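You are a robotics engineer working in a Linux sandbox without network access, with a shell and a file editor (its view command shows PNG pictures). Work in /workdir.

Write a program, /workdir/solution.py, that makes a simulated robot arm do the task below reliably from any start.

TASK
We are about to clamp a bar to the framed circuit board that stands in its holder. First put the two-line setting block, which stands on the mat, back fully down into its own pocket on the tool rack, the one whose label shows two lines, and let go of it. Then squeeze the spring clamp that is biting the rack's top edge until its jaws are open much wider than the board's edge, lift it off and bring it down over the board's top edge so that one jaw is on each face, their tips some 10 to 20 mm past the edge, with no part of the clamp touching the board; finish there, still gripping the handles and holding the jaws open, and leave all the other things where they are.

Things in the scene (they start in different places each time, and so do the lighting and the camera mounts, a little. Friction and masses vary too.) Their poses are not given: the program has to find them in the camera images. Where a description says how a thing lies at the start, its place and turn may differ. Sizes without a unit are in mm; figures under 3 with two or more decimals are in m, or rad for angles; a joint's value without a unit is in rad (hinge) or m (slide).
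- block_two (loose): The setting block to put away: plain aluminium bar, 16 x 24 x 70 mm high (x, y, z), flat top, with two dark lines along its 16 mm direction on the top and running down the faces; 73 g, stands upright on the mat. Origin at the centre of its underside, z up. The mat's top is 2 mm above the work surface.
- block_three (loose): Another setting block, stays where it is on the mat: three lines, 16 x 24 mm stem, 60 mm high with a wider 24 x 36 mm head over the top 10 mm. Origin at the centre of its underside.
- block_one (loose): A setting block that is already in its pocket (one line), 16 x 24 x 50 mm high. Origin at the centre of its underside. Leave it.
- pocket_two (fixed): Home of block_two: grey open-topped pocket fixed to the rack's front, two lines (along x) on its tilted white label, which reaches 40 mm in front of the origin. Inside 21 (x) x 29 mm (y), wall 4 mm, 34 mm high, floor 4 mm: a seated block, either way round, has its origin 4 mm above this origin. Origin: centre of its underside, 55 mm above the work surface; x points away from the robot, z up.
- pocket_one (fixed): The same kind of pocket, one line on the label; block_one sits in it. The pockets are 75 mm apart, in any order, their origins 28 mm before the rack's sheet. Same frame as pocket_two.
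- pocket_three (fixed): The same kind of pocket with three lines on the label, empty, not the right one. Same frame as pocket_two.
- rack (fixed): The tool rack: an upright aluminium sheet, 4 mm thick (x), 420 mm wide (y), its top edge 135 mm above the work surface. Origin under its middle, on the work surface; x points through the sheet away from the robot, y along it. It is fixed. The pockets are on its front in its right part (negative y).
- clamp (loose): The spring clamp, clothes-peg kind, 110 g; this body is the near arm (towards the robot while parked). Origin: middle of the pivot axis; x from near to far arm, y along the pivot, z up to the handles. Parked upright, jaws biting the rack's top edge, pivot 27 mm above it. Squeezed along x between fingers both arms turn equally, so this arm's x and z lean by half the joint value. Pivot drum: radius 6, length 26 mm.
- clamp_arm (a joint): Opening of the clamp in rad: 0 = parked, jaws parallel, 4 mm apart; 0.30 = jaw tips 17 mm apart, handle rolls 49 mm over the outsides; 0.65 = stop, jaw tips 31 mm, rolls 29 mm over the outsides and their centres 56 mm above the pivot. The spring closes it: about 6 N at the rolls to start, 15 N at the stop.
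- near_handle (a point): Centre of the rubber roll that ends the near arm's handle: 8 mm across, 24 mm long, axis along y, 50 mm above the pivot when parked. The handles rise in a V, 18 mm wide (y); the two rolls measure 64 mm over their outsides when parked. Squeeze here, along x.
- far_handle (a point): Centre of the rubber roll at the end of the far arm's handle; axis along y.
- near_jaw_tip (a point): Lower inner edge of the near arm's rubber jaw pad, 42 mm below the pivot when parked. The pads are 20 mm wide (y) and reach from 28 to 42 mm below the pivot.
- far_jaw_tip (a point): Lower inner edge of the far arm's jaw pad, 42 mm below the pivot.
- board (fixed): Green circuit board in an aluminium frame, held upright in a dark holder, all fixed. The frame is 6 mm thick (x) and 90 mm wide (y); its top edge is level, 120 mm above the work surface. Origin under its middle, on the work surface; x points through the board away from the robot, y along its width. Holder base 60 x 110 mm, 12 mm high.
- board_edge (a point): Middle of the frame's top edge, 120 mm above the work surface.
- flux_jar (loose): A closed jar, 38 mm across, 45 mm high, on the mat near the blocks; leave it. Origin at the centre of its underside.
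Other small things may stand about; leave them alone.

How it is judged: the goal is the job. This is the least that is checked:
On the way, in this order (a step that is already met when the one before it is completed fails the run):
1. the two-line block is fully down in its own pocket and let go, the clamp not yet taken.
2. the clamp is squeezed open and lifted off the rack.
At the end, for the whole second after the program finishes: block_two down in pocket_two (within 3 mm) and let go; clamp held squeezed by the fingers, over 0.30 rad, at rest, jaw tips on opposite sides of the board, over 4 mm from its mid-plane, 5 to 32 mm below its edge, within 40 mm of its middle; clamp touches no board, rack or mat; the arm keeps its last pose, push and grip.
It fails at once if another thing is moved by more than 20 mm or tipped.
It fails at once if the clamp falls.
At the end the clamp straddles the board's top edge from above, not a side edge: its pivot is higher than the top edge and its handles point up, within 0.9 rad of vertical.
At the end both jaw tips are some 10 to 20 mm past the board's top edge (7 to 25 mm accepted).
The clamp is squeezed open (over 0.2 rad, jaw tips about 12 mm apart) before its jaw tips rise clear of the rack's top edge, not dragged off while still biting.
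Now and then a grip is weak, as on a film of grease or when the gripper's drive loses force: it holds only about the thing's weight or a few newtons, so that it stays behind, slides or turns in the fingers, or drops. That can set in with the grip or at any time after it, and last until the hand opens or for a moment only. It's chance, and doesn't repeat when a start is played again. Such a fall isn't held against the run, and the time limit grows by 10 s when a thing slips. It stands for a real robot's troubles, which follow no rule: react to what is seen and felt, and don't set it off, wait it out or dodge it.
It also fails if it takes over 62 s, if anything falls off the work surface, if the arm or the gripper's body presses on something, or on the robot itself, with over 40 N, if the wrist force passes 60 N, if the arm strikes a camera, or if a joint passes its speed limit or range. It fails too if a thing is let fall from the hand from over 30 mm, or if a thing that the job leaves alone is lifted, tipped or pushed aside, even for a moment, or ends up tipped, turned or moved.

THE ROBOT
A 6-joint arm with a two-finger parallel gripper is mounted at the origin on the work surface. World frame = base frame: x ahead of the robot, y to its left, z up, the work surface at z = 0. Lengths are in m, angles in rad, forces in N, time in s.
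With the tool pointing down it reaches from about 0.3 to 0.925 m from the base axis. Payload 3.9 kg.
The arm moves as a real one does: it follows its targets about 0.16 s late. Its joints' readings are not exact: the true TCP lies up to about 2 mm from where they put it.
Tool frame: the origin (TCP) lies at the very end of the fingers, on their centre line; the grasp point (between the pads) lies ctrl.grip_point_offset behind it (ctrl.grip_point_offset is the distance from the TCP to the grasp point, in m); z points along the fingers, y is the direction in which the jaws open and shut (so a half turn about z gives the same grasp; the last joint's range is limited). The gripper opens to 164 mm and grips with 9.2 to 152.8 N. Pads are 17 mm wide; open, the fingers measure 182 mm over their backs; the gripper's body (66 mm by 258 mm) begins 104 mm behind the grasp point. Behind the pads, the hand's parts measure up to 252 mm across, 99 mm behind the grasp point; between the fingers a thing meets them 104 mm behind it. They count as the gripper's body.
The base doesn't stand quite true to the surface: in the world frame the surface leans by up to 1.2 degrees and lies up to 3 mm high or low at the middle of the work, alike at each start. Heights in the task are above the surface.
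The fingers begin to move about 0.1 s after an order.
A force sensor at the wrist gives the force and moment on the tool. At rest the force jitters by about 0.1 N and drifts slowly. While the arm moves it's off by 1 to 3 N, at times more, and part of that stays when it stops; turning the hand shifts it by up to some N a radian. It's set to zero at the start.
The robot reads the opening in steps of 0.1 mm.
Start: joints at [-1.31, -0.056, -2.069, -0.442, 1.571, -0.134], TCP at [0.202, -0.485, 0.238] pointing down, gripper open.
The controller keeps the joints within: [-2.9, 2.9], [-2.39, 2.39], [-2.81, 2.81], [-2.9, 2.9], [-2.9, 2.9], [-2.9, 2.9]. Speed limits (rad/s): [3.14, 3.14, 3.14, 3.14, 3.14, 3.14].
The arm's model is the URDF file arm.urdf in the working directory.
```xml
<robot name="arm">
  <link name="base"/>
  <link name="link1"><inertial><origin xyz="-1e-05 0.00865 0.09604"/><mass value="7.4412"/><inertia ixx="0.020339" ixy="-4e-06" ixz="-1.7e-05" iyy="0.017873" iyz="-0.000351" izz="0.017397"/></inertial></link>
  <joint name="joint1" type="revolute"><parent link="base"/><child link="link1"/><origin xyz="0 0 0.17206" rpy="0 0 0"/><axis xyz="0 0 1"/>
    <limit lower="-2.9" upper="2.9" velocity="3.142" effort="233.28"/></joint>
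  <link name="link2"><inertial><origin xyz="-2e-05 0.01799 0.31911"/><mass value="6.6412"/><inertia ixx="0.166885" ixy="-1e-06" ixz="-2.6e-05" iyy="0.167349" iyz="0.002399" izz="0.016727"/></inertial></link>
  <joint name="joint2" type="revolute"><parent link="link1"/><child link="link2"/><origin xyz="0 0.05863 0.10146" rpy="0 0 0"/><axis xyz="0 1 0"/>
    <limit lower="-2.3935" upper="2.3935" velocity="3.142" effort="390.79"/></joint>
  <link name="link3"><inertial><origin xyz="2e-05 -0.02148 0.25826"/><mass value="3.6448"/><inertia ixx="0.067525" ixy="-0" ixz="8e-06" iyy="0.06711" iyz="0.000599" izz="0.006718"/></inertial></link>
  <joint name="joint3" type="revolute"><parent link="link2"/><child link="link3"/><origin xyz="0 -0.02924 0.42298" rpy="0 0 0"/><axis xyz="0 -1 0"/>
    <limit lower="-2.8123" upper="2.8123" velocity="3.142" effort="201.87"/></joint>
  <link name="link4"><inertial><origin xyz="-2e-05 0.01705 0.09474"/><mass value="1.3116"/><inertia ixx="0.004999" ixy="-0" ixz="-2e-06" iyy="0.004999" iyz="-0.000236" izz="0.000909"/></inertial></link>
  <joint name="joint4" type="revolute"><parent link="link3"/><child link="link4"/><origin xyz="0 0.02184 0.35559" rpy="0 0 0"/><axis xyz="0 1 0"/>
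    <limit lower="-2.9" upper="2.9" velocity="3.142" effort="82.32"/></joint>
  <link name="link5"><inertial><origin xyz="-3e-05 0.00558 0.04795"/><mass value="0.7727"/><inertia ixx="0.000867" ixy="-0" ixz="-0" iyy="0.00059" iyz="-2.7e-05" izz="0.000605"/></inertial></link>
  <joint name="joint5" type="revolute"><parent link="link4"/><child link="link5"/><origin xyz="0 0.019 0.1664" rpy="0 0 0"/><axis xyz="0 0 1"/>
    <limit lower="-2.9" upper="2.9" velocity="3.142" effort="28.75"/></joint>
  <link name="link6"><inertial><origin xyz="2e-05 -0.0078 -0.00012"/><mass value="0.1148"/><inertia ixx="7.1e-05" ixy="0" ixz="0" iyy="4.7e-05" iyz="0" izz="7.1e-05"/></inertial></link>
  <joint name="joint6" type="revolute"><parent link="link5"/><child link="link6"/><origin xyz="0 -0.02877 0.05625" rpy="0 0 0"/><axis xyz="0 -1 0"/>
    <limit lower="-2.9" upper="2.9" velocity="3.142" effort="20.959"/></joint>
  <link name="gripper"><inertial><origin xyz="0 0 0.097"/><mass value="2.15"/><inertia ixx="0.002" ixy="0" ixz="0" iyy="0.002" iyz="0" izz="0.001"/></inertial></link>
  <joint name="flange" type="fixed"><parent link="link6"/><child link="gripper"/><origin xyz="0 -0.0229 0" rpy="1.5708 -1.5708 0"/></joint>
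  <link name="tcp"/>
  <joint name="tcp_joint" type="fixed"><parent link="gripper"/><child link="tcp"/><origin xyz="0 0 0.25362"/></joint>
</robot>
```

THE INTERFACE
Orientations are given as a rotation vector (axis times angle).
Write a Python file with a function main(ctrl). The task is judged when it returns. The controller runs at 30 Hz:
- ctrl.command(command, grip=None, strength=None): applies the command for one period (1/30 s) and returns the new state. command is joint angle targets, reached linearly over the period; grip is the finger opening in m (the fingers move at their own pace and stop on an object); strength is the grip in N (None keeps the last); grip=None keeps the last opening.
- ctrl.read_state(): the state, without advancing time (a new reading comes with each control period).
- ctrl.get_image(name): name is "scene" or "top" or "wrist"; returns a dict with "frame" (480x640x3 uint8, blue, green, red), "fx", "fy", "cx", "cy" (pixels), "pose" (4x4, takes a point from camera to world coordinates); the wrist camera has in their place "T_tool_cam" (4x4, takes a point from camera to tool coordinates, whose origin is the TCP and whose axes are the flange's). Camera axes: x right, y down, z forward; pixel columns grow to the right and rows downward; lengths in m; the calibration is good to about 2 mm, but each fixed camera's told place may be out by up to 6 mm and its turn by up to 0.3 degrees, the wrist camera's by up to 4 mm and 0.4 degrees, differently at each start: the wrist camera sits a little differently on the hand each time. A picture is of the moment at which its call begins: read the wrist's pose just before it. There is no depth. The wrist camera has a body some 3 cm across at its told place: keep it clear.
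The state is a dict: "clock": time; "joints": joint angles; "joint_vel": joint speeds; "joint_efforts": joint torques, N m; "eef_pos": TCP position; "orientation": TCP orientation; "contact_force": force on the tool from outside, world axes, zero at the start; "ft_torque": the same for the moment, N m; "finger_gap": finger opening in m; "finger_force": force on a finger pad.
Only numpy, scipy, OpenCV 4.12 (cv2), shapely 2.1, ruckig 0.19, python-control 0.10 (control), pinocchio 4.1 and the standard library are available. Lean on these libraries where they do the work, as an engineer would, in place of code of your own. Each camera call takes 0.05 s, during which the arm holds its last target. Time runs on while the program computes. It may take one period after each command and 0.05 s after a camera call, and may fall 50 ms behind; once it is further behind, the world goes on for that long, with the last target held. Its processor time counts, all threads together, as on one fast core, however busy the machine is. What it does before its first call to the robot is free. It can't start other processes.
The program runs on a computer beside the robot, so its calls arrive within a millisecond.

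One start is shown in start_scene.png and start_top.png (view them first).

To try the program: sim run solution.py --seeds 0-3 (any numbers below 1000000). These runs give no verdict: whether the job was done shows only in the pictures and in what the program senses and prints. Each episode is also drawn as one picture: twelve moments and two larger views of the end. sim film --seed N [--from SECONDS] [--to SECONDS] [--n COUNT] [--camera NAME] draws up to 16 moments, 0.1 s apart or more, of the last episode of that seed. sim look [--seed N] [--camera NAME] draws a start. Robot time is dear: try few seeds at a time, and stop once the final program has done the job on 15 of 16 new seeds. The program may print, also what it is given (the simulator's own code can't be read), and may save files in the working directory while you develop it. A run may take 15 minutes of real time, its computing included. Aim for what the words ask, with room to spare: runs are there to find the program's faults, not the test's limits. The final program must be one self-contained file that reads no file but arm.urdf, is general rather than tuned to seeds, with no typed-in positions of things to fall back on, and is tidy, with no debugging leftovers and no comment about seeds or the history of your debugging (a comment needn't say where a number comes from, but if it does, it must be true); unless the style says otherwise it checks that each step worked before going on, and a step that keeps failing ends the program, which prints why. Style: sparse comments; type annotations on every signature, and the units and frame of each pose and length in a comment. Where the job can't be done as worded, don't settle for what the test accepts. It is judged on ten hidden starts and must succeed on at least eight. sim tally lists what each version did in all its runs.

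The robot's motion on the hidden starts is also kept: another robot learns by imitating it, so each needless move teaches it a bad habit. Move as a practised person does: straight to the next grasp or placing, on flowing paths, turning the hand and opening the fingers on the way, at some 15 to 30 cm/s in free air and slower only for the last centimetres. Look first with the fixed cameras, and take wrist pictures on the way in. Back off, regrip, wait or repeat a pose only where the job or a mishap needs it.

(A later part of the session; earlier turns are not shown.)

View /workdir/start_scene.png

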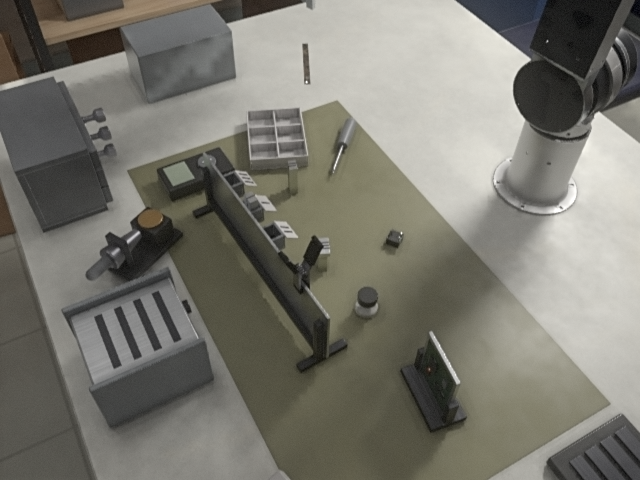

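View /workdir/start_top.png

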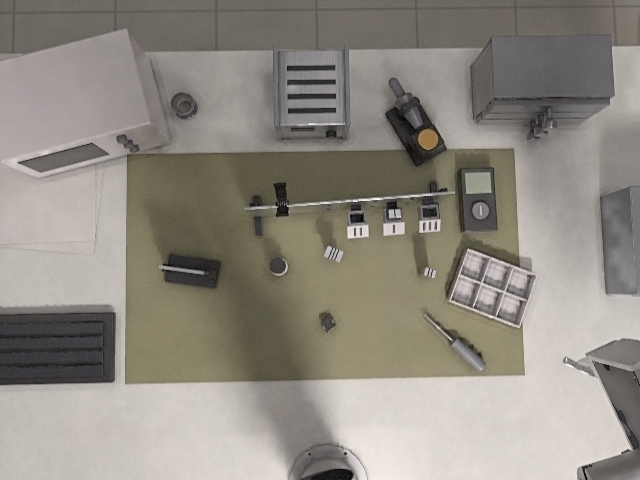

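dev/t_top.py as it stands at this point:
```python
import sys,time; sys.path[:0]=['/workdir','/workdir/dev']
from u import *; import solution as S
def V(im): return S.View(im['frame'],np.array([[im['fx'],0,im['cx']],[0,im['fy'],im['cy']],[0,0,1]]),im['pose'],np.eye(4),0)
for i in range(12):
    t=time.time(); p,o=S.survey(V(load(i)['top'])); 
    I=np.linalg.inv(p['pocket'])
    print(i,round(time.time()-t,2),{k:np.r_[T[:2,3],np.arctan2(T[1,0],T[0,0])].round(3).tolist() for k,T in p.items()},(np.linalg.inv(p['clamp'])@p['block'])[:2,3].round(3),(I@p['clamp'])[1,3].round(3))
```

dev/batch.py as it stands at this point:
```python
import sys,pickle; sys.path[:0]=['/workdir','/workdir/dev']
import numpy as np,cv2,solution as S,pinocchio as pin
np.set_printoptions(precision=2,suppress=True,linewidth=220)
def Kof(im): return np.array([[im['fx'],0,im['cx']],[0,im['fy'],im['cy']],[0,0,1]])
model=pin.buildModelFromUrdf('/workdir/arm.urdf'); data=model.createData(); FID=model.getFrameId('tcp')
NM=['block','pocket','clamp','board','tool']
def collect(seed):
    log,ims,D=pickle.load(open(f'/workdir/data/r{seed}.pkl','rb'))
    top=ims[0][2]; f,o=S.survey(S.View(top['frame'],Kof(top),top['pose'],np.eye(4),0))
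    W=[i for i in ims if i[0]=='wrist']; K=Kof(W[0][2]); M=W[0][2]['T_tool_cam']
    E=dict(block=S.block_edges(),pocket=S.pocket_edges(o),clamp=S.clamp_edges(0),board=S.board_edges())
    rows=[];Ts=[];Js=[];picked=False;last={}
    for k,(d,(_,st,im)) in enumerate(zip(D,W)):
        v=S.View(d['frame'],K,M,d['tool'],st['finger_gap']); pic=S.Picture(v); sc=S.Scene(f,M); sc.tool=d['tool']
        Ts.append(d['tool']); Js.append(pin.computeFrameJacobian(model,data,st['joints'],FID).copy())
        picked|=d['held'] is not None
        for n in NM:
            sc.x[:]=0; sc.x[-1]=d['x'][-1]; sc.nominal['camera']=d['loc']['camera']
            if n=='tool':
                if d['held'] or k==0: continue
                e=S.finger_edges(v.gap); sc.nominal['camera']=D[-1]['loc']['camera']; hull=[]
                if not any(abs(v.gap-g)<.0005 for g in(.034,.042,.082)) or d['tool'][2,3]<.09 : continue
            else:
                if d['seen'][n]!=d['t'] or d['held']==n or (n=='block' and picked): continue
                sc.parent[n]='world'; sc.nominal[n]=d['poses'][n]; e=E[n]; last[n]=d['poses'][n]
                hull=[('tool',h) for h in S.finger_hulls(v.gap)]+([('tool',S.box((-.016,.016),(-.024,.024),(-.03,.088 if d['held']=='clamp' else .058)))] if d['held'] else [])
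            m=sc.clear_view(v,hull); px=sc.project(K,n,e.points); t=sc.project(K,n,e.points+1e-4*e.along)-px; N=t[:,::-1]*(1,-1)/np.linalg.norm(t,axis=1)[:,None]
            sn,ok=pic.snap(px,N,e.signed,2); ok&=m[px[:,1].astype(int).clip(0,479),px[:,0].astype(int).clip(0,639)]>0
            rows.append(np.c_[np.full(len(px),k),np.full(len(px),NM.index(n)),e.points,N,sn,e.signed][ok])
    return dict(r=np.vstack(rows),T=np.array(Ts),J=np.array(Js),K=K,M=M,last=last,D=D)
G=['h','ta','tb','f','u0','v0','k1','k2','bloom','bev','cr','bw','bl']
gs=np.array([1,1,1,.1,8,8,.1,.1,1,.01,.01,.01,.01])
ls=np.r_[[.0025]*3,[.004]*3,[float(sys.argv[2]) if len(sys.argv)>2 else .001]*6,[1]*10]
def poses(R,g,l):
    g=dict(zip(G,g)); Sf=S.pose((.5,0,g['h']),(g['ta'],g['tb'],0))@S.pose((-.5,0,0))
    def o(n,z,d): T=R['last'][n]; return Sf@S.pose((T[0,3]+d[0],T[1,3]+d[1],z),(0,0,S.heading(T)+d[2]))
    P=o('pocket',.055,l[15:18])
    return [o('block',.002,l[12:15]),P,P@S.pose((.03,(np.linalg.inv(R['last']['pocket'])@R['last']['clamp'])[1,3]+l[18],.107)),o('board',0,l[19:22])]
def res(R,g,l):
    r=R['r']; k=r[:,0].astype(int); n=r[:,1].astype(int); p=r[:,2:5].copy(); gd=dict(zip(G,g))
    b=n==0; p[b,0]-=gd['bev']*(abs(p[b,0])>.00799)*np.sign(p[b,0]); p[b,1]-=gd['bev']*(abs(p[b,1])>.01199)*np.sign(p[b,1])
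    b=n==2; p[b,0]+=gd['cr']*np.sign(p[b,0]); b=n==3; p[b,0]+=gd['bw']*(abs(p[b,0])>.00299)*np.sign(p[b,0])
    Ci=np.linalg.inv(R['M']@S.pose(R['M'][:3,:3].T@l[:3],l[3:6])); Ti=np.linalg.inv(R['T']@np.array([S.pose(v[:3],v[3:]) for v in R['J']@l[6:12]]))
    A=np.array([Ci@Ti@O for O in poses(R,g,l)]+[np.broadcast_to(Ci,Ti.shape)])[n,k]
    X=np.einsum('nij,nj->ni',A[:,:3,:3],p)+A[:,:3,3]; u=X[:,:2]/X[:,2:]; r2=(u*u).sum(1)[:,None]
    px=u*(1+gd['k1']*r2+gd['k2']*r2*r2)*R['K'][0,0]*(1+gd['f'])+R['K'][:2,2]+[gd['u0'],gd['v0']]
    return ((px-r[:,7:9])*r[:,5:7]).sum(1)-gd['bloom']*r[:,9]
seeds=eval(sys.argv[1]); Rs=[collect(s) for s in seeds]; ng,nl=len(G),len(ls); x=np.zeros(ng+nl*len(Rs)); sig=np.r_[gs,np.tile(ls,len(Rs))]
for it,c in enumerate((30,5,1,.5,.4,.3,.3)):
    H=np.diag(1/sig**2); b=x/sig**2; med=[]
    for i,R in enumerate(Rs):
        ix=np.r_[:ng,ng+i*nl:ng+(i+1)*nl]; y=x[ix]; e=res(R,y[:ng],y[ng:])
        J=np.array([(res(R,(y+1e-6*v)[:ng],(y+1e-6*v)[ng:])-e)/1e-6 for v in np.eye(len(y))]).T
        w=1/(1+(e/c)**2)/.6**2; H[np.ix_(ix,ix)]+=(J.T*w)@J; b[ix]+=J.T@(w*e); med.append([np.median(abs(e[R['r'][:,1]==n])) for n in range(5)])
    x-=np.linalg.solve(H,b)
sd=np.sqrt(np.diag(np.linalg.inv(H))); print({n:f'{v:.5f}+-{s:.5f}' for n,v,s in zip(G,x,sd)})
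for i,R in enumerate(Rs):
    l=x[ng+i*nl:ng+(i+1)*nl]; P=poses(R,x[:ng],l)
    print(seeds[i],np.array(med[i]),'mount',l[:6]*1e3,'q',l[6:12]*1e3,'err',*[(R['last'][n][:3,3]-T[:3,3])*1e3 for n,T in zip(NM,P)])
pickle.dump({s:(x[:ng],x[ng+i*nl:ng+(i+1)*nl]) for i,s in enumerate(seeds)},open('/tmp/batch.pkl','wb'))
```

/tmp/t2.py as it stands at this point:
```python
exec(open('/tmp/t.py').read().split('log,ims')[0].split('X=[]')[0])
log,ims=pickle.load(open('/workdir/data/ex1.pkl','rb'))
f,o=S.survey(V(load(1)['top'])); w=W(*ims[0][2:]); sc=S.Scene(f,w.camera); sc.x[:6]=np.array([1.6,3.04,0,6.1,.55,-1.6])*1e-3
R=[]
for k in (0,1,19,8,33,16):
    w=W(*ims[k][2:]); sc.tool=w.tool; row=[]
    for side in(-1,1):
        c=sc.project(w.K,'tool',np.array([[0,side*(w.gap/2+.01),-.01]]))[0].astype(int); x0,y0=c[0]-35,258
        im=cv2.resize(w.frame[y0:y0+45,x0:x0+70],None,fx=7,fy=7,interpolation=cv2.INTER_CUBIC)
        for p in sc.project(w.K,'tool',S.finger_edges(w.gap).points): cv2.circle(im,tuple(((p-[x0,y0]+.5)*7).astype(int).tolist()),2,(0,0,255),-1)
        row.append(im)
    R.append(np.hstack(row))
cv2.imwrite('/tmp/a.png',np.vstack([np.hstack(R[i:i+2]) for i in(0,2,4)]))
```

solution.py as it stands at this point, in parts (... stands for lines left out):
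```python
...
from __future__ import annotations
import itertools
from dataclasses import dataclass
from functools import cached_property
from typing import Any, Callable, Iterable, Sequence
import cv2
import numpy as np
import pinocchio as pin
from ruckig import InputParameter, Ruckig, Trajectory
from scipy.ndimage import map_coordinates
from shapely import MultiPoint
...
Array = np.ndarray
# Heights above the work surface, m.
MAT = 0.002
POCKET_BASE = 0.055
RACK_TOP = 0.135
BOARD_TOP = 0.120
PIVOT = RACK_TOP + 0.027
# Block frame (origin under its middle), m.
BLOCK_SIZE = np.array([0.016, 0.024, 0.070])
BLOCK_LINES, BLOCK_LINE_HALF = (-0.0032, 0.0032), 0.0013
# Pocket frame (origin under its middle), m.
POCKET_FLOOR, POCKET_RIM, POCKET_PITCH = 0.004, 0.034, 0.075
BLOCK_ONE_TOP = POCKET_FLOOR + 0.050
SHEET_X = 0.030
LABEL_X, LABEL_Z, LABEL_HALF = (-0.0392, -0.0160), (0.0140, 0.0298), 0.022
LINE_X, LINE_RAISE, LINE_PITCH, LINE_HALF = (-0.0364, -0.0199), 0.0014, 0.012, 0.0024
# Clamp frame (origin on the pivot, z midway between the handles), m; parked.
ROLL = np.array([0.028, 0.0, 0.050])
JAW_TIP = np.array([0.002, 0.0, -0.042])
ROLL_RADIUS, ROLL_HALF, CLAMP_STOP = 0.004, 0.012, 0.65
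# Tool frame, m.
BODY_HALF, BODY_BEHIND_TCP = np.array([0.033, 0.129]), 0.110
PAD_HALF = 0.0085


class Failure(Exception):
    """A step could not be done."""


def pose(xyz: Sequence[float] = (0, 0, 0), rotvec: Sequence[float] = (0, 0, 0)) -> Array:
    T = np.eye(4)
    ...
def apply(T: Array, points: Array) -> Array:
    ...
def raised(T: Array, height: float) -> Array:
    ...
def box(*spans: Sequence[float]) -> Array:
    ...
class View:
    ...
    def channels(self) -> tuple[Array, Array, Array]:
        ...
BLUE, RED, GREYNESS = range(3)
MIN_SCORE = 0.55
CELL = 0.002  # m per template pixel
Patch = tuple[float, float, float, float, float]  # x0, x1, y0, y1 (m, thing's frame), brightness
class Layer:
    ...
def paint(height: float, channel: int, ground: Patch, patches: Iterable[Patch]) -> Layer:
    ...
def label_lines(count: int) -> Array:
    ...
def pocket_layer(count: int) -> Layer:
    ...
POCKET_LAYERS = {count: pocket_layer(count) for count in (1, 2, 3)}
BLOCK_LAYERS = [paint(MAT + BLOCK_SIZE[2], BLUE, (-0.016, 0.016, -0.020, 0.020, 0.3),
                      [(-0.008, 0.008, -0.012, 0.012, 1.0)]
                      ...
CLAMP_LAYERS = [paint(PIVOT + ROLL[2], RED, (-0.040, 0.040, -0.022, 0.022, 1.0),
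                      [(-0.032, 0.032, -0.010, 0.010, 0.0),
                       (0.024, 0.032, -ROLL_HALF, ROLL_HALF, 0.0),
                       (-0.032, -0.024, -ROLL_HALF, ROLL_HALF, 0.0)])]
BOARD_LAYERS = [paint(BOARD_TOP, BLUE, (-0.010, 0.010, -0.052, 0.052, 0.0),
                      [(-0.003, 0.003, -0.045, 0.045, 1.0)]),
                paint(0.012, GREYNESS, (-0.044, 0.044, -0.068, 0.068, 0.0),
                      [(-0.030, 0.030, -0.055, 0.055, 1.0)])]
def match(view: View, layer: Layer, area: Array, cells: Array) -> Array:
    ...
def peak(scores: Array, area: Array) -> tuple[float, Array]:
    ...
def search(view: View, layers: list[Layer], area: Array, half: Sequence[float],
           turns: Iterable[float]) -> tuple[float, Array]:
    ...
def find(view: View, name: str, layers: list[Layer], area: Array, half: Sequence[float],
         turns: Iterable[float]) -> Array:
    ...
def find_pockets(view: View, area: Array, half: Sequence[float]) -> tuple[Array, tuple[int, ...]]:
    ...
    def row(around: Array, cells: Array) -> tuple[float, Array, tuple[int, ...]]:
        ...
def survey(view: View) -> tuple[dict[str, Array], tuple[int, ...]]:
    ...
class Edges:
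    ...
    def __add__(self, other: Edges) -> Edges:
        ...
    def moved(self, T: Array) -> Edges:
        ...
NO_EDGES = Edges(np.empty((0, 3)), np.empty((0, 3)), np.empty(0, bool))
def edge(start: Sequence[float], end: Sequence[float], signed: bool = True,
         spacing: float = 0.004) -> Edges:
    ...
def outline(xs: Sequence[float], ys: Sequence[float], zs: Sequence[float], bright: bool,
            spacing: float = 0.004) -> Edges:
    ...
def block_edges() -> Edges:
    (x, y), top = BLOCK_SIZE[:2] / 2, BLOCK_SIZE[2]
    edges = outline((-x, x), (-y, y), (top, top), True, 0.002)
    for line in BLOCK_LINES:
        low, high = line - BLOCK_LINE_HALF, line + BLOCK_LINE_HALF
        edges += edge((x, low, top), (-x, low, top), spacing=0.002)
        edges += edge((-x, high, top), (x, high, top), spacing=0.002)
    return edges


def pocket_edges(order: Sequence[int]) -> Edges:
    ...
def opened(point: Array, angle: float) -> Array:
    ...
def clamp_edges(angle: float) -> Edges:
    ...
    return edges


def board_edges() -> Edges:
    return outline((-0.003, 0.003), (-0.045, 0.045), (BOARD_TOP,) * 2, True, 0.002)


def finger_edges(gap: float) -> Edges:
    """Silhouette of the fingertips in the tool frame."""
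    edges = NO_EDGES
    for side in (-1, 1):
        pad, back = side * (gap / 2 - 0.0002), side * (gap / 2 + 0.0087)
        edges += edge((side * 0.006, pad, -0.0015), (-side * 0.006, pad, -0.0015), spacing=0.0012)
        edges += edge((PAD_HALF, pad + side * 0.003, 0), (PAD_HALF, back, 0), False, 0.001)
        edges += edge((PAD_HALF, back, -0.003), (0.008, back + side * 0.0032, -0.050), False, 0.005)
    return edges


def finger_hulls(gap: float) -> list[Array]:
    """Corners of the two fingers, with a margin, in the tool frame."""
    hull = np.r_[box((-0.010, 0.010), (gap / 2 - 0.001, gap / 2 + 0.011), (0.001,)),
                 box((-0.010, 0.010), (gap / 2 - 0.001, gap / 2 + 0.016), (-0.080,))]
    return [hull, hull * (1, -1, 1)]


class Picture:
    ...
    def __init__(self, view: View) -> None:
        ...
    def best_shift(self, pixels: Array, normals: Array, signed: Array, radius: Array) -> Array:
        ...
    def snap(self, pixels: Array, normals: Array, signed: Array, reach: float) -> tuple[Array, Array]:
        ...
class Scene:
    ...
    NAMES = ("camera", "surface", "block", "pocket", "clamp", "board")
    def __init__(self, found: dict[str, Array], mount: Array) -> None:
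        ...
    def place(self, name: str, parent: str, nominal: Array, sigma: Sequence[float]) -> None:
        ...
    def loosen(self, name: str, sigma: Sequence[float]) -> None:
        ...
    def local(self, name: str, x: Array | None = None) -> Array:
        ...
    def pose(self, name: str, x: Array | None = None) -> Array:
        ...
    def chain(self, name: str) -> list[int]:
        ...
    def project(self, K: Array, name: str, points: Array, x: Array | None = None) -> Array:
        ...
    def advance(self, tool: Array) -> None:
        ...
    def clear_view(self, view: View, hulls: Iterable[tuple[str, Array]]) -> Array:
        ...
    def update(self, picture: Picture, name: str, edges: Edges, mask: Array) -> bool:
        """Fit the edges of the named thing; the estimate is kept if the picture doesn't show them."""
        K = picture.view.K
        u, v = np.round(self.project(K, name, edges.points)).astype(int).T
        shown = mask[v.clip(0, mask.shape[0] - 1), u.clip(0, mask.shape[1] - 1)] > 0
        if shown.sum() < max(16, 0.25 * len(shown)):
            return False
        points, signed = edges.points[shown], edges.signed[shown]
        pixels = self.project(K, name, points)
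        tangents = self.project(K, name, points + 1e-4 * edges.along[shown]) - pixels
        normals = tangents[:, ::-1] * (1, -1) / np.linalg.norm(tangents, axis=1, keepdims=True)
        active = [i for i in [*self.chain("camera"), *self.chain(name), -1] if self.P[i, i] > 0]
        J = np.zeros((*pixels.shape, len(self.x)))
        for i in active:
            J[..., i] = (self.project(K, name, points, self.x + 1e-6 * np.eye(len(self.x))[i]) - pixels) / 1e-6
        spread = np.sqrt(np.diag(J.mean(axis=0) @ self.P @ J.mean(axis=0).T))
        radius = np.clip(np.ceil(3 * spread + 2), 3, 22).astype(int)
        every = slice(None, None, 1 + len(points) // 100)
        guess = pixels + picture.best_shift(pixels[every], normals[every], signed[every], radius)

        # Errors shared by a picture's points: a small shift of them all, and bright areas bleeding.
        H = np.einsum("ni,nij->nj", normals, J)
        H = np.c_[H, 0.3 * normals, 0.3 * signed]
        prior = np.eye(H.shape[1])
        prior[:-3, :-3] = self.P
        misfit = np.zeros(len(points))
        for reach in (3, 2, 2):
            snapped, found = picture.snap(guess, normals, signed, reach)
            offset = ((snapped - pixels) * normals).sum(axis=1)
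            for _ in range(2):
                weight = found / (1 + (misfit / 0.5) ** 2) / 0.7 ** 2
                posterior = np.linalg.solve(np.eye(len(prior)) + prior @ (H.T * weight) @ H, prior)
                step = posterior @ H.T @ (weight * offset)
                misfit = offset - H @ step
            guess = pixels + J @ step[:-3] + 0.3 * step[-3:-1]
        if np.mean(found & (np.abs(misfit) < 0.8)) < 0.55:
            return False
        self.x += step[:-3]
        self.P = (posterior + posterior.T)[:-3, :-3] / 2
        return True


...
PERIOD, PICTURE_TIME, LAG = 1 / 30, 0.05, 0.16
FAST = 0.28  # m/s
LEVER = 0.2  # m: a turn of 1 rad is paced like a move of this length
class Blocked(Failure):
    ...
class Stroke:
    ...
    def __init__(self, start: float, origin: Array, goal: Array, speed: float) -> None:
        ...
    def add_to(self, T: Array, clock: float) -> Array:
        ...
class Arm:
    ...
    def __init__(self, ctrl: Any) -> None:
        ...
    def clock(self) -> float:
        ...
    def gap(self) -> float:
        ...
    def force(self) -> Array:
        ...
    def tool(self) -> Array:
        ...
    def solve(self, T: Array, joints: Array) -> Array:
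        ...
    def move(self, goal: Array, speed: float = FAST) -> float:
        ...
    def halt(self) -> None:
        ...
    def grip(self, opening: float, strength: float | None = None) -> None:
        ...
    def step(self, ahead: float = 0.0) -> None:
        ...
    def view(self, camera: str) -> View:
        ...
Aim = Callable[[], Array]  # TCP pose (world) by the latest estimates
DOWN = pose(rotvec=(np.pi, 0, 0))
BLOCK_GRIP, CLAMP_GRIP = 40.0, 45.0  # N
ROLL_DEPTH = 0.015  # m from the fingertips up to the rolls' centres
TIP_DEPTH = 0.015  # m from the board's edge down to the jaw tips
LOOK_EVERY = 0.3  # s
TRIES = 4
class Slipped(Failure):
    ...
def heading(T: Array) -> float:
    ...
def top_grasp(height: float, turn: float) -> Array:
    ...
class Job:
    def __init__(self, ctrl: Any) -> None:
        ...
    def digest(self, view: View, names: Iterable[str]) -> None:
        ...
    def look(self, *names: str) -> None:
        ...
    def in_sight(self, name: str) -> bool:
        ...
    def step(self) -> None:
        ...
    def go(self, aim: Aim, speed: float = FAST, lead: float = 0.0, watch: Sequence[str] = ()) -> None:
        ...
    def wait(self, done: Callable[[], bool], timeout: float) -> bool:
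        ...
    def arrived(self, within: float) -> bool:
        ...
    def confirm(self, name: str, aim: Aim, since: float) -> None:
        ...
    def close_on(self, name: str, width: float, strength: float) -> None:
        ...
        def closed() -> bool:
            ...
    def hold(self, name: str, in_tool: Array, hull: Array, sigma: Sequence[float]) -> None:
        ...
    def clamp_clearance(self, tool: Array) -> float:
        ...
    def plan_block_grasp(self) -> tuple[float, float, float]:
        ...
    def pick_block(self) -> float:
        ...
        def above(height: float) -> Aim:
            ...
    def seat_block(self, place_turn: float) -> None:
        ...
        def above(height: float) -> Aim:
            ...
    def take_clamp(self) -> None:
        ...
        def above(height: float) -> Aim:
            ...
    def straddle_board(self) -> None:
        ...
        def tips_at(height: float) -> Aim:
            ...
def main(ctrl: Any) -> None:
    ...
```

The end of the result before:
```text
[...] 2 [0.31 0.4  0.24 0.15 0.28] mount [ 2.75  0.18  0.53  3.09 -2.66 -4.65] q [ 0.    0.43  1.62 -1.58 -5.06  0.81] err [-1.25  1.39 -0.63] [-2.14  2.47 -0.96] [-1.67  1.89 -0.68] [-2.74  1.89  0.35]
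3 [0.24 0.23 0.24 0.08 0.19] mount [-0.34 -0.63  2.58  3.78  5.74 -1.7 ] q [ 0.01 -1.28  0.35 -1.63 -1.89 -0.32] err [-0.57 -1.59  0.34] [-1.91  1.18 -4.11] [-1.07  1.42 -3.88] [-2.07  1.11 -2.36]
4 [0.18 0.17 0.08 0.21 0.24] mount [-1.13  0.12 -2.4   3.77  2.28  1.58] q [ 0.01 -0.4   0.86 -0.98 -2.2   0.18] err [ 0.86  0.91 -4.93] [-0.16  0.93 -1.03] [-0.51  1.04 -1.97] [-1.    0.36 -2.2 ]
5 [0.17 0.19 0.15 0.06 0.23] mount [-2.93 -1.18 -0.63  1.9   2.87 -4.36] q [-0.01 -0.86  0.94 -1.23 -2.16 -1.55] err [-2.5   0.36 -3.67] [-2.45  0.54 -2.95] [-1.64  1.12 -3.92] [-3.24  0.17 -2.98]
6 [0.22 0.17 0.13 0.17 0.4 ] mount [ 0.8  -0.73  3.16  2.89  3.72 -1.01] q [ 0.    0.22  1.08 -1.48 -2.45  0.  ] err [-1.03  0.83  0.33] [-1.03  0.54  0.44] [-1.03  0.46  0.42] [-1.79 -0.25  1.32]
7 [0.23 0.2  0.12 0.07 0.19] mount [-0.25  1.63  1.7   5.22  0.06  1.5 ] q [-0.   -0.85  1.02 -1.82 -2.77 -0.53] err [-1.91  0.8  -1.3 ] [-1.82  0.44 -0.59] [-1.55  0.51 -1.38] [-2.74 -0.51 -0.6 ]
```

```bash
cd /workdir; cat > dev/fz.py <<'E'
import sys,pickle; sys.path[:0]=['/workdir','/workdir/dev']
import numpy as np,cv2,solution as S
B=pickle.load(open('/tmp/batch.pkl','rb'))
def Kof(im): return np.array([[im['fx'],0,im['cx']],[0,im['fy'],im['cy']],[0,0,1]])
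R=[]
for s,k in ((3,3),(3,0),(2,4),(4,2),(5,3),(7,4),(6,3),(1,3)):
    log,ims,D=pickle.load(open(f'/workdir/data/r{s}.pkl','rb')); W=[i for i in ims if i[0]=='wrist']; _,st,im=W[k]; K=Kof(im); g,l=B[s]; K[:2,2]+=g[4:6]
    sc=S.Scene({n:np.eye(4) for n in('block','pocket','clamp','board')},im['T_tool_cam']); sc.x[:6]=l[:6]; gap=st['finger_gap']; row=[]
    for side in(-1,1):
        c=sc.project(K,'tool',np.array([[0,side*(gap/2+.007),-.01]]))[0].astype(int); x0,y0=c[0]-24,256
        f=cv2.resize(im['frame'][y0:y0+44,x0:x0+48],None,fx=10,fy=10,interpolation=cv2.INTER_CUBIC)
        for p in sc.project(K,'tool',S.finger_edges(gap).points): cv2.circle(f,tuple(((p-[x0,y0]+.5)*10).astype(int).tolist()),2,(0,0,255),-1)
        row.append(f)
    R.append(np.hstack(row))
cv2.imwrite('/tmp/a.png',np.vstack([np.hstack(R[i:i+2]) for i in range(0,len(R),2)]))
E
python3 - <<'E'
s=open('/workdir/solution.py').read()
s=s.replace("""        edges += edge((PAD_HALF, pad + side""","""        edges += edge((0.0075, pad + side * 0.003, -0.002), (0.0075, pad + side * 0.003, -0.04))
        edges += edge((0.0075, pad + side * 0.003, -0.0015), (0.0075, pad, -0.0015), spacing=0.0008)
        edges += edge((PAD_HALF, pad + side""")
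open('/workdir/solution.py','w').write(s)
E
python3 dev/fz.py
```

View /tmp/a.png

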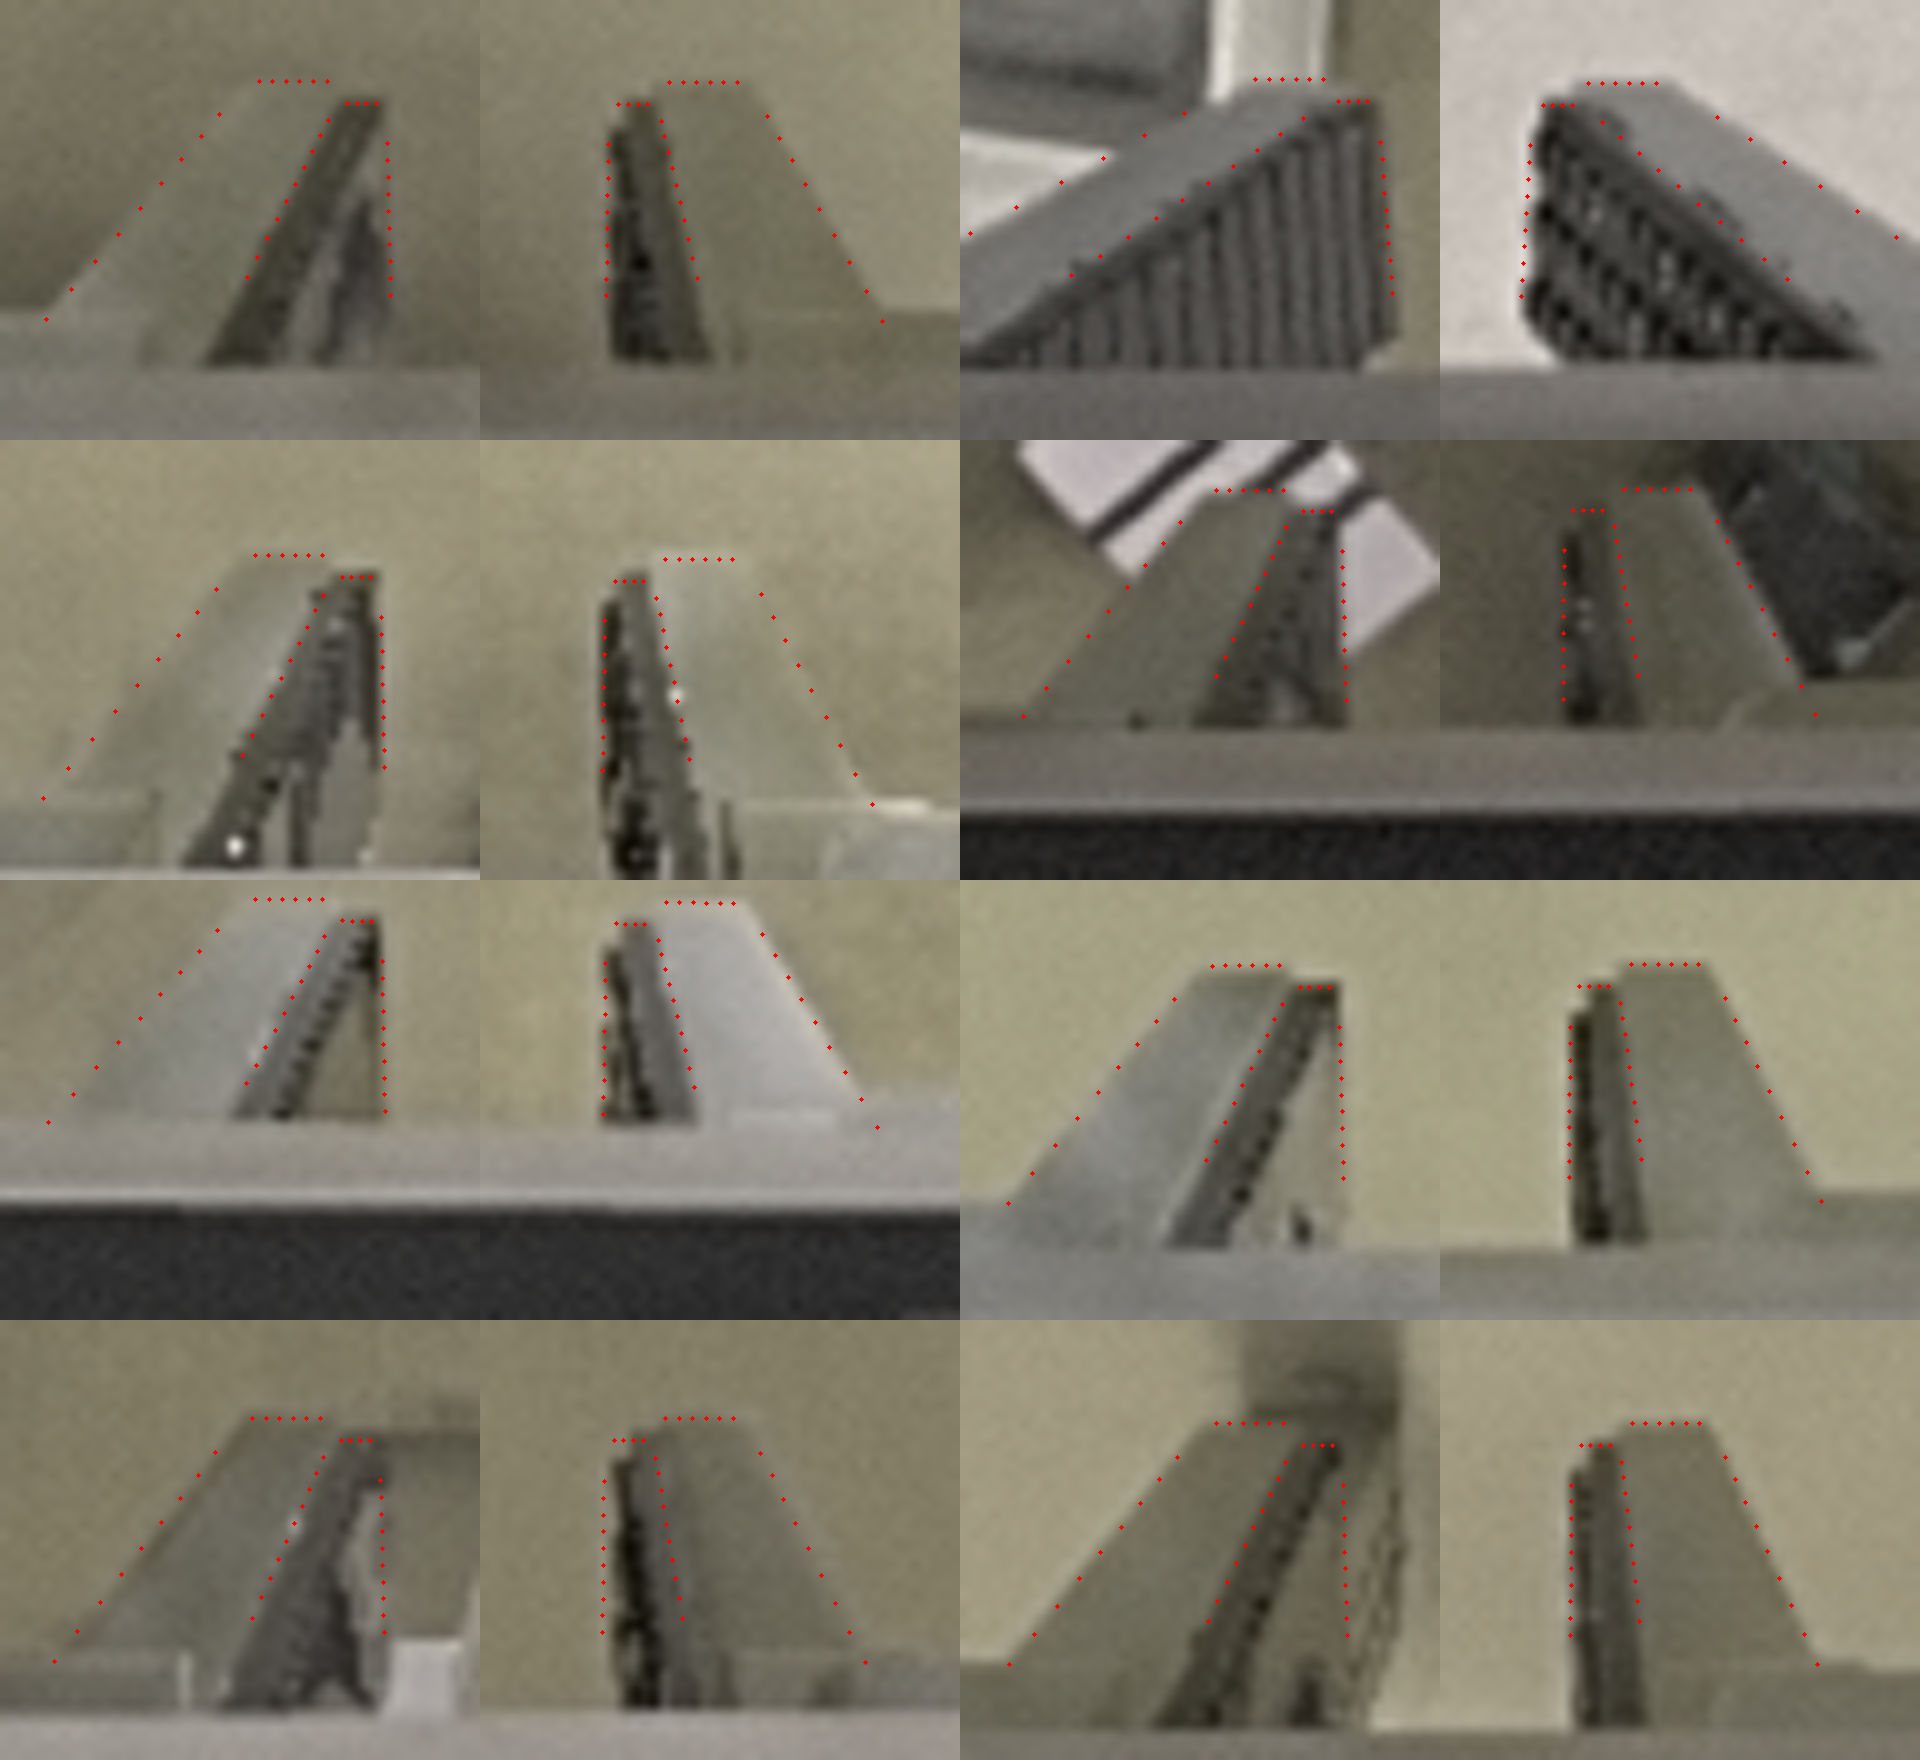

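```bash
cd /workdir; python3 - <<'E'
s=open('/workdir/solution.py').read()
a=s.index("def finger_edges");b=s.index("def finger_hulls")
s=s[:a]+'''def finger_edges(gap: float) -> Edges:
    """Outline of the dark pads and the fingers' backs, in the tool frame."""
    pad, joint, back = gap / 2 - 0.0002, gap / 2 + 0.0027, gap / 2 + 0.0087
    right = (edge((0.006, pad, -0.0015), (-0.006, pad, -0.0015), spacing=0.0015)
             + edge((0.0078, joint, -0.0015), (0.0078, pad, -0.0015), spacing=0.0007)
             + edge((0.0078, joint, -0.045), (0.0078, joint, -0.0015), spacing=0.003)
             + edge((0.0085, joint, 0), (0.0085, back, 0), False, 0.0015)
             + edge((0.0085, back, -0.003), (0.008, back + 0.0032, -0.050), False, 0.008))
    return right + Edges(right.points * (1, -1, 1), right.along * (-1, 1, -1), right.signed)


'''+s[b:]
s=s.replace("PAD_HALF = 0.0085\n","")
s=s.replace("(x, y), top = BLOCK_SIZE[:2] / 2, BLOCK_SIZE[2]","(x, y), top = BLOCK_SIZE[:2] / 2 - BLOCK_BEVEL, BLOCK_SIZE[2]").replace("BLOCK_SIZE = np.array([0.016, 0.024, 0.070])","BLOCK_SIZE, BLOCK_BEVEL = np.array([0.016, 0.024, 0.070]), 0.0004")
s=s.replace("top > 4","top > 2.5").replace("offset = ((snapped - pixels) * normals).sum(axis=1)","offset = ((snapped - pixels) * normals).sum(axis=1) + 0.15 * signed")
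s=s.replace("        if np.mean(found","        self.quality = np.mean(found & (np.abs(misfit) < 0.8))\n        if np.mean(found")
open('/workdir/solution.py','w').write(s)
E
cat > dev/ft.py <<'E'
import sys,pickle; sys.path[:0]=['/workdir','/workdir/dev']
import numpy as np,cv2,solution as S
B=pickle.load(open('/tmp/batch.pkl','rb'))
def Kof(im): return np.array([[im['fx'],0,im['cx']],[0,im['fy'],im['cy']],[0,0,1]])
for s in B:
    log,ims,D=pickle.load(open(f'/workdir/data/r{s}.pkl','rb')); W=[i for i in ims if i[0]=='wrist']; o=[]
    for d,(_,st,im) in zip(D,W):
        if d['held'] or not any(abs(st['finger_gap']-g)<.0005 for g in(.034,.042,.082,.1641)): continue
        K=Kof(im); g,l=B[s]; K2=K.copy(); K2[:2,2]+=g[4:6]
        sc=S.Scene({n:np.eye(4) for n in('block','pocket','clamp','board')},im['T_tool_cam']); v=S.View(im['frame'],K,0,0,st['finger_gap'])
        sc.update(S.Picture(v),'tool',S.finger_edges(v.gap),sc.clear_view(v,[])); a=sc.project(K,'tool',np.zeros((1,3)))[0]; sc.x[:6]=l[:6]; sc.x[-1]=g[3]; b=sc.project(K2,'tool',np.zeros((1,3)))[0]
        o.append('%.2f(%.1f,%.1f)'%(sc.quality,*(a-b)))
    print(s,*o)
E
python3 dev/ft.py
```

```text
1 0.37(4.9,-4.9) 0.26(4.9,-4.9) 0.28(4.9,-4.9) 0.50(4.9,-4.9) 0.29(4.9,-4.9) 0.28(4.9,-4.9) 0.41(4.9,-4.9) 0.35(4.9,-4.9) 0.37(4.9,-4.9) 0.24(4.9,-4.9)
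2 0.46(-1.2,-6.3) 0.21(-1.2,-6.3) 0.22(-1.2,-6.3) 0.31(-1.2,-6.3) 0.22(-1.2,-6.3) 0.25(-1.2,-6.3) 0.19(-1.2,-6.3) 0.26(-1.2,-6.3) 0.50(-1.2,-6.3) 0.46(-1.2,-6.3) 0.47(-1.2,-6.3) 0.49(-1.2,-6.3)
3 0.41(0.8,-2.8) 0.37(0.8,-2.8) 0.31(0.8,-2.8) 0.31(0.8,-2.8) 0.16(0.8,-2.8) 0.19(0.8,-2.8) 0.24(0.8,-2.8) 0.49(0.8,-2.8) 0.35(0.8,-2.8) 0.43(0.8,-2.8) 0.38(0.8,-2.8)
4 0.41(0.3,0.6) 0.21(0.3,0.6) 0.31(0.3,0.6) 0.31(0.3,0.6) 0.26(0.3,0.6) 0.26(0.3,0.6) 0.28(0.3,0.6) 0.37(0.3,0.6) 0.26(0.3,0.6) 0.24(0.3,0.6) 0.29(0.3,0.6)
5 0.38(-1.2,3.3) 0.43(-1.2,3.3) 0.24(-1.2,3.3) 0.28(-1.2,3.3) 0.24(-1.2,3.3) 0.28(-1.2,3.3) 0.29(-1.2,3.3) 0.34(-1.2,3.3) 0.37(-1.2,3.3) 0.35(-1.2,3.3) 0.32(-1.2,3.3) 0.34(-1.2,3.3)
6 0.34(-0.1,-4.5) 0.35(-0.1,-4.5) 0.32(-0.1,-4.5) 0.29(-0.1,-4.5) 0.22(-0.1,-4.5) 0.22(-0.1,-4.5) 0.25(-0.1,-4.5) 0.24(-0.1,-4.5) 0.34(-0.1,-4.5)
7 0.62(-2.3,6.4) 0.34(2.1,-3.2) 0.37(2.1,-3.2) 0.29(2.1,-3.2) 0.37(2.1,-3.2) 0.31(2.1,-3.2) 0.34(2.1,-3.2) 0.38(2.1,-3.2) 0.32(2.1,-3.2) 0.37(2.1,-3.2) 0.34(2.1,-3.2)
```

```bash
cd /workdir; python3 - <<'E'
s=open('/workdir/solution.py').read()
s=s.replace("edge((0.006, pad, -0.0015), (-0.006, pad, -0.0015)","edge((-0.006, pad, -0.0015), (0.006, pad, -0.0015)").replace("edge((0.0078, joint, -0.0015), (0.0078, pad, -0.0015)","edge((0.0078, pad, -0.0015), (0.0078, joint, -0.0015)").replace("edge((0.0078, joint, -0.045), (0.0078, joint, -0.0015)","edge((0.0078, joint, -0.0015), (0.0078, joint, -0.045)")
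open('/workdir/solution.py','w').write(s)
E
python3 dev/ft.py;  OMP_NUM_THREADS=1 python3 dev/batch.py "range(1,8)"; python3 dev/ft.py
```

```text
1 0.85(0.3,-0.1) 0.99(-0.0,0.0) 0.94(-0.0,-0.1) 0.94(-0.1,-0.0) 0.99(-0.0,-0.0) 0.99(-0.0,-0.1) 0.91(-0.1,-0.2) 0.91(-0.0,-0.1) 0.90(-0.0,-0.1) 0.88(0.0,-0.1)
2 0.96(-0.1,-0.4) 0.96(-0.3,-0.4) 0.96(-0.3,-0.4) 0.87(-0.2,-0.6) 0.96(-0.3,-0.4) 0.97(-0.3,-0.5) 0.97(-0.3,-0.4) 0.94(-0.1,-0.5) 0.72(-0.3,-0.8) 0.76(-0.3,0.0) 0.75(-0.5,-0.3) 0.78(-0.3,-0.1)
3 0.90(0.0,-0.0) 0.96(0.1,-0.1) 0.87(0.1,-0.2) 0.91(0.1,-0.2) 0.99(0.1,-0.1) 1.00(0.1,-0.1) 1.00(0.1,-0.2) 0.78(-0.1,-0.1) 0.87(-0.1,-0.0) 0.79(0.0,0.1) 0.84(0.1,-0.0)
4 0.96(-0.0,-0.2) 0.94(-0.1,-0.2) 0.88(-0.2,-0.4) 0.76(-0.5,-0.1) 0.75(-0.4,-0.1) 0.79(-0.5,0.2) 0.74(-0.4,0.3) 0.79(-0.1,-0.3) 0.85(-0.2,0.0) 0.91(-0.2,-0.2) 0.88(-0.2,-0.3)
5 0.90(0.1,-0.1) 0.85(-0.1,0.2) 0.94(0.1,-0.5) 0.90(0.0,0.1) 0.94(0.0,0.0) 0.99(0.1,0.0) 0.96(0.0,0.1) 0.88(-0.0,-0.1) 0.87(-0.0,-0.6) 0.94(0.1,-0.0) 0.96(0.0,-0.1) 0.96(0.1,-0.1)
6 0.96(1.0,-0.3) 0.72(1.2,-3.7) 0.75(1.0,-0.5) 0.65(0.6,-0.4) 0.59(0.5,-0.6) 0.62(0.7,-0.7) 0.76(-0.0,-0.7) 0.74(0.1,-0.6) 0.78(-0.2,-0.8)
7 0.88(0.2,-0.1) 0.88(0.0,-0.2) 0.96(0.1,-0.2) 0.96(0.1,-0.1) 1.00(0.1,-0.1) 1.00(0.1,-0.2) 1.00(0.1,-0.3) 0.75(0.0,-0.3) 0.82(0.2,-0.3) 0.79(0.1,-0.3) 0.75(0.3,-0.4)
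{'h': '0.00032+-0.00017', 'ta': '0.00289+-0.00041', 'tb': '0.01039+-0.00043', 'f': '0.00227+-0.00064', 'u0': '0.70919+-0.15167', 'v0': '0.71171+-0.21792', 'k1': '-0.00327+-0.00138', 'k2': '0.00211+-0.00153', 'bloom': '0.17765+-0.00639', 'bev': '0.00000+-0.01000', 'cr': '-0.00009+-0.00003', 'bw': '0.00001+-0.00002', 'bl': '0.00000+-0.01000'}
1 [0.21 0.17 0.14 0.43 0.13] mount [ 1.47  2.73  0.49  3.8   3.12 -0.24] q [ 0.01 -0.75  0.59 -1.1  -2.19 -0.15] err [-0.85  1.08 -3.88] [-0.95  0.49 -2.06] [-0.98  0.84 -2.59] [-1.75 -0.34 -2.99]
2 [0.28 0.4  0.25 0.14 0.23] mount [ 2.74  0.54 -0.32  3.08 -3.28 -3.55] q [ 0.    0.49  1.71 -1.61 -5.25 -0.17] err [-1.31  1.55 -1.29] [-2.15  2.63 -1.63] [-1.65  1.96 -1.41] [-2.83  1.95 -0.3 ]
3 [0.22 0.23 0.23 0.08 0.19] mount [-0.15 -0.49  1.88  3.3   5.39 -1.87] q [ 0.01 -1.68  0.3  -1.56 -2.02 -0.2 ] err [-0.66 -1.6  -0.34] [-1.99  1.19 -4.8 ] [-1.12  1.46 -4.62] [-2.23  1.21 -3.09]
4 [0.18 0.17 0.09 0.21 0.2 ] mount [-0.86  0.4  -3.36  3.1   2.    1.25] q [ 0.   -0.27  0.94 -0.83 -2.43  0.5 ] err [ 0.98  0.96 -5.6 ] [-0.01  1.06 -1.75] [-0.38  1.22 -2.73] [-0.98  0.52 -2.92]
5 [0.17 0.18 0.15 0.06 0.22] mount [-2.8  -1.22 -1.53  1.77  3.12 -5.42] q [-0.01 -0.58  1.08 -1.27 -1.89 -0.8 ] err [-2.67  0.28 -4.32] [-2.67  0.44 -3.61] [-1.75  1.12 -4.64] [-3.37  0.12 -3.67]
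6 [0.24 0.17 0.12 0.18 0.34] mount [ 0.52 -1.08  2.69  3.33  3.54 -1.66] q [ 0.   -0.22  1.47 -1.08 -2.14  0.5 ] err [-1.67  0.63 -0.32] [-1.69  0.33 -0.25] [-1.61  0.22 -0.31] [-2.44 -0.46  0.58]
7 [0.22 0.2  0.13 0.07 0.14] mount [ 0.02  1.75  0.69  4.73 -0.38  1.44] q [-0.   -0.44  1.05 -1.87 -3.24 -0.07] err [-2.    1.01 -1.95] [-1.87  0.72 -1.28] [-1.66  0.82 -2.13] [-2.96 -0.19 -1.35]
1 0.85(0.3,0.0) 0.99(-0.0,0.2) 0.94(0.0,0.1) 0.94(-0.1,0.1) 0.99(-0.0,0.1) 0.99(-0.0,0.1) 0.91(-0.1,-0.0) 0.91(-0.0,0.1) 0.90(-0.0,0.1) 0.88(0.0,0.1)
2 0.96(0.0,-0.1) 0.96(-0.1,-0.1) 0.96(-0.2,-0.1) 0.87(-0.1,-0.2) 0.96(-0.2,-0.1) 0.97(-0.1,-0.1) 0.97(-0.2,-0.1) 0.94(0.1,-0.2) 0.72(-0.2,-0.5) 0.76(-0.2,0.3) 0.75(-0.3,0.1) 0.78(-0.2,0.2)
3 0.90(-0.0,0.1) 0.96(0.1,0.1) 0.87(0.0,-0.1) 0.91(0.1,-0.1) 0.99(0.1,0.0) 1.00(0.1,0.0) 1.00(0.0,-0.0) 0.78(-0.1,0.0) 0.87(-0.1,0.1) 0.79(-0.0,0.2) 0.84(0.0,0.1)
4 0.96(0.2,0.0) 0.94(0.1,-0.0) 0.88(-0.0,-0.2) 0.76(-0.3,0.1) 0.75(-0.2,0.1) 0.79(-0.3,0.4) 0.74(-0.2,0.5) 0.79(0.0,-0.1) 0.85(-0.0,0.2) 0.91(-0.0,0.0) 0.88(-0.0,-0.1)
5 0.90(0.1,0.1) 0.85(-0.2,0.4) 0.94(0.1,-0.3) 0.90(-0.0,0.3) 0.94(-0.0,0.2) 0.99(-0.0,0.2) 0.96(-0.1,0.3) 0.88(-0.1,0.1) 0.87(-0.1,-0.4) 0.94(0.0,0.2) 0.96(-0.0,0.1) 0.96(0.0,0.1)
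6 0.96(0.3,0.1) 0.72(0.5,-3.3) 0.75(0.3,-0.1) 0.65(-0.1,-0.0) 0.59(-0.2,-0.2) 0.62(-0.0,-0.2) 0.76(-0.7,-0.3) 0.74(-0.6,-0.2) 0.78(-0.9,-0.4)
7 0.88(0.0,0.0) 0.88(-0.1,-0.1) 0.96(-0.0,0.0) 0.96(-0.1,0.0) 1.00(-0.0,0.0) 1.00(-0.0,-0.1) 1.00(-0.0,-0.1) 0.75(-0.1,-0.2) 0.82(0.1,-0.1) 0.79(-0.0,-0.2) 0.75(0.1,-0.2)
```

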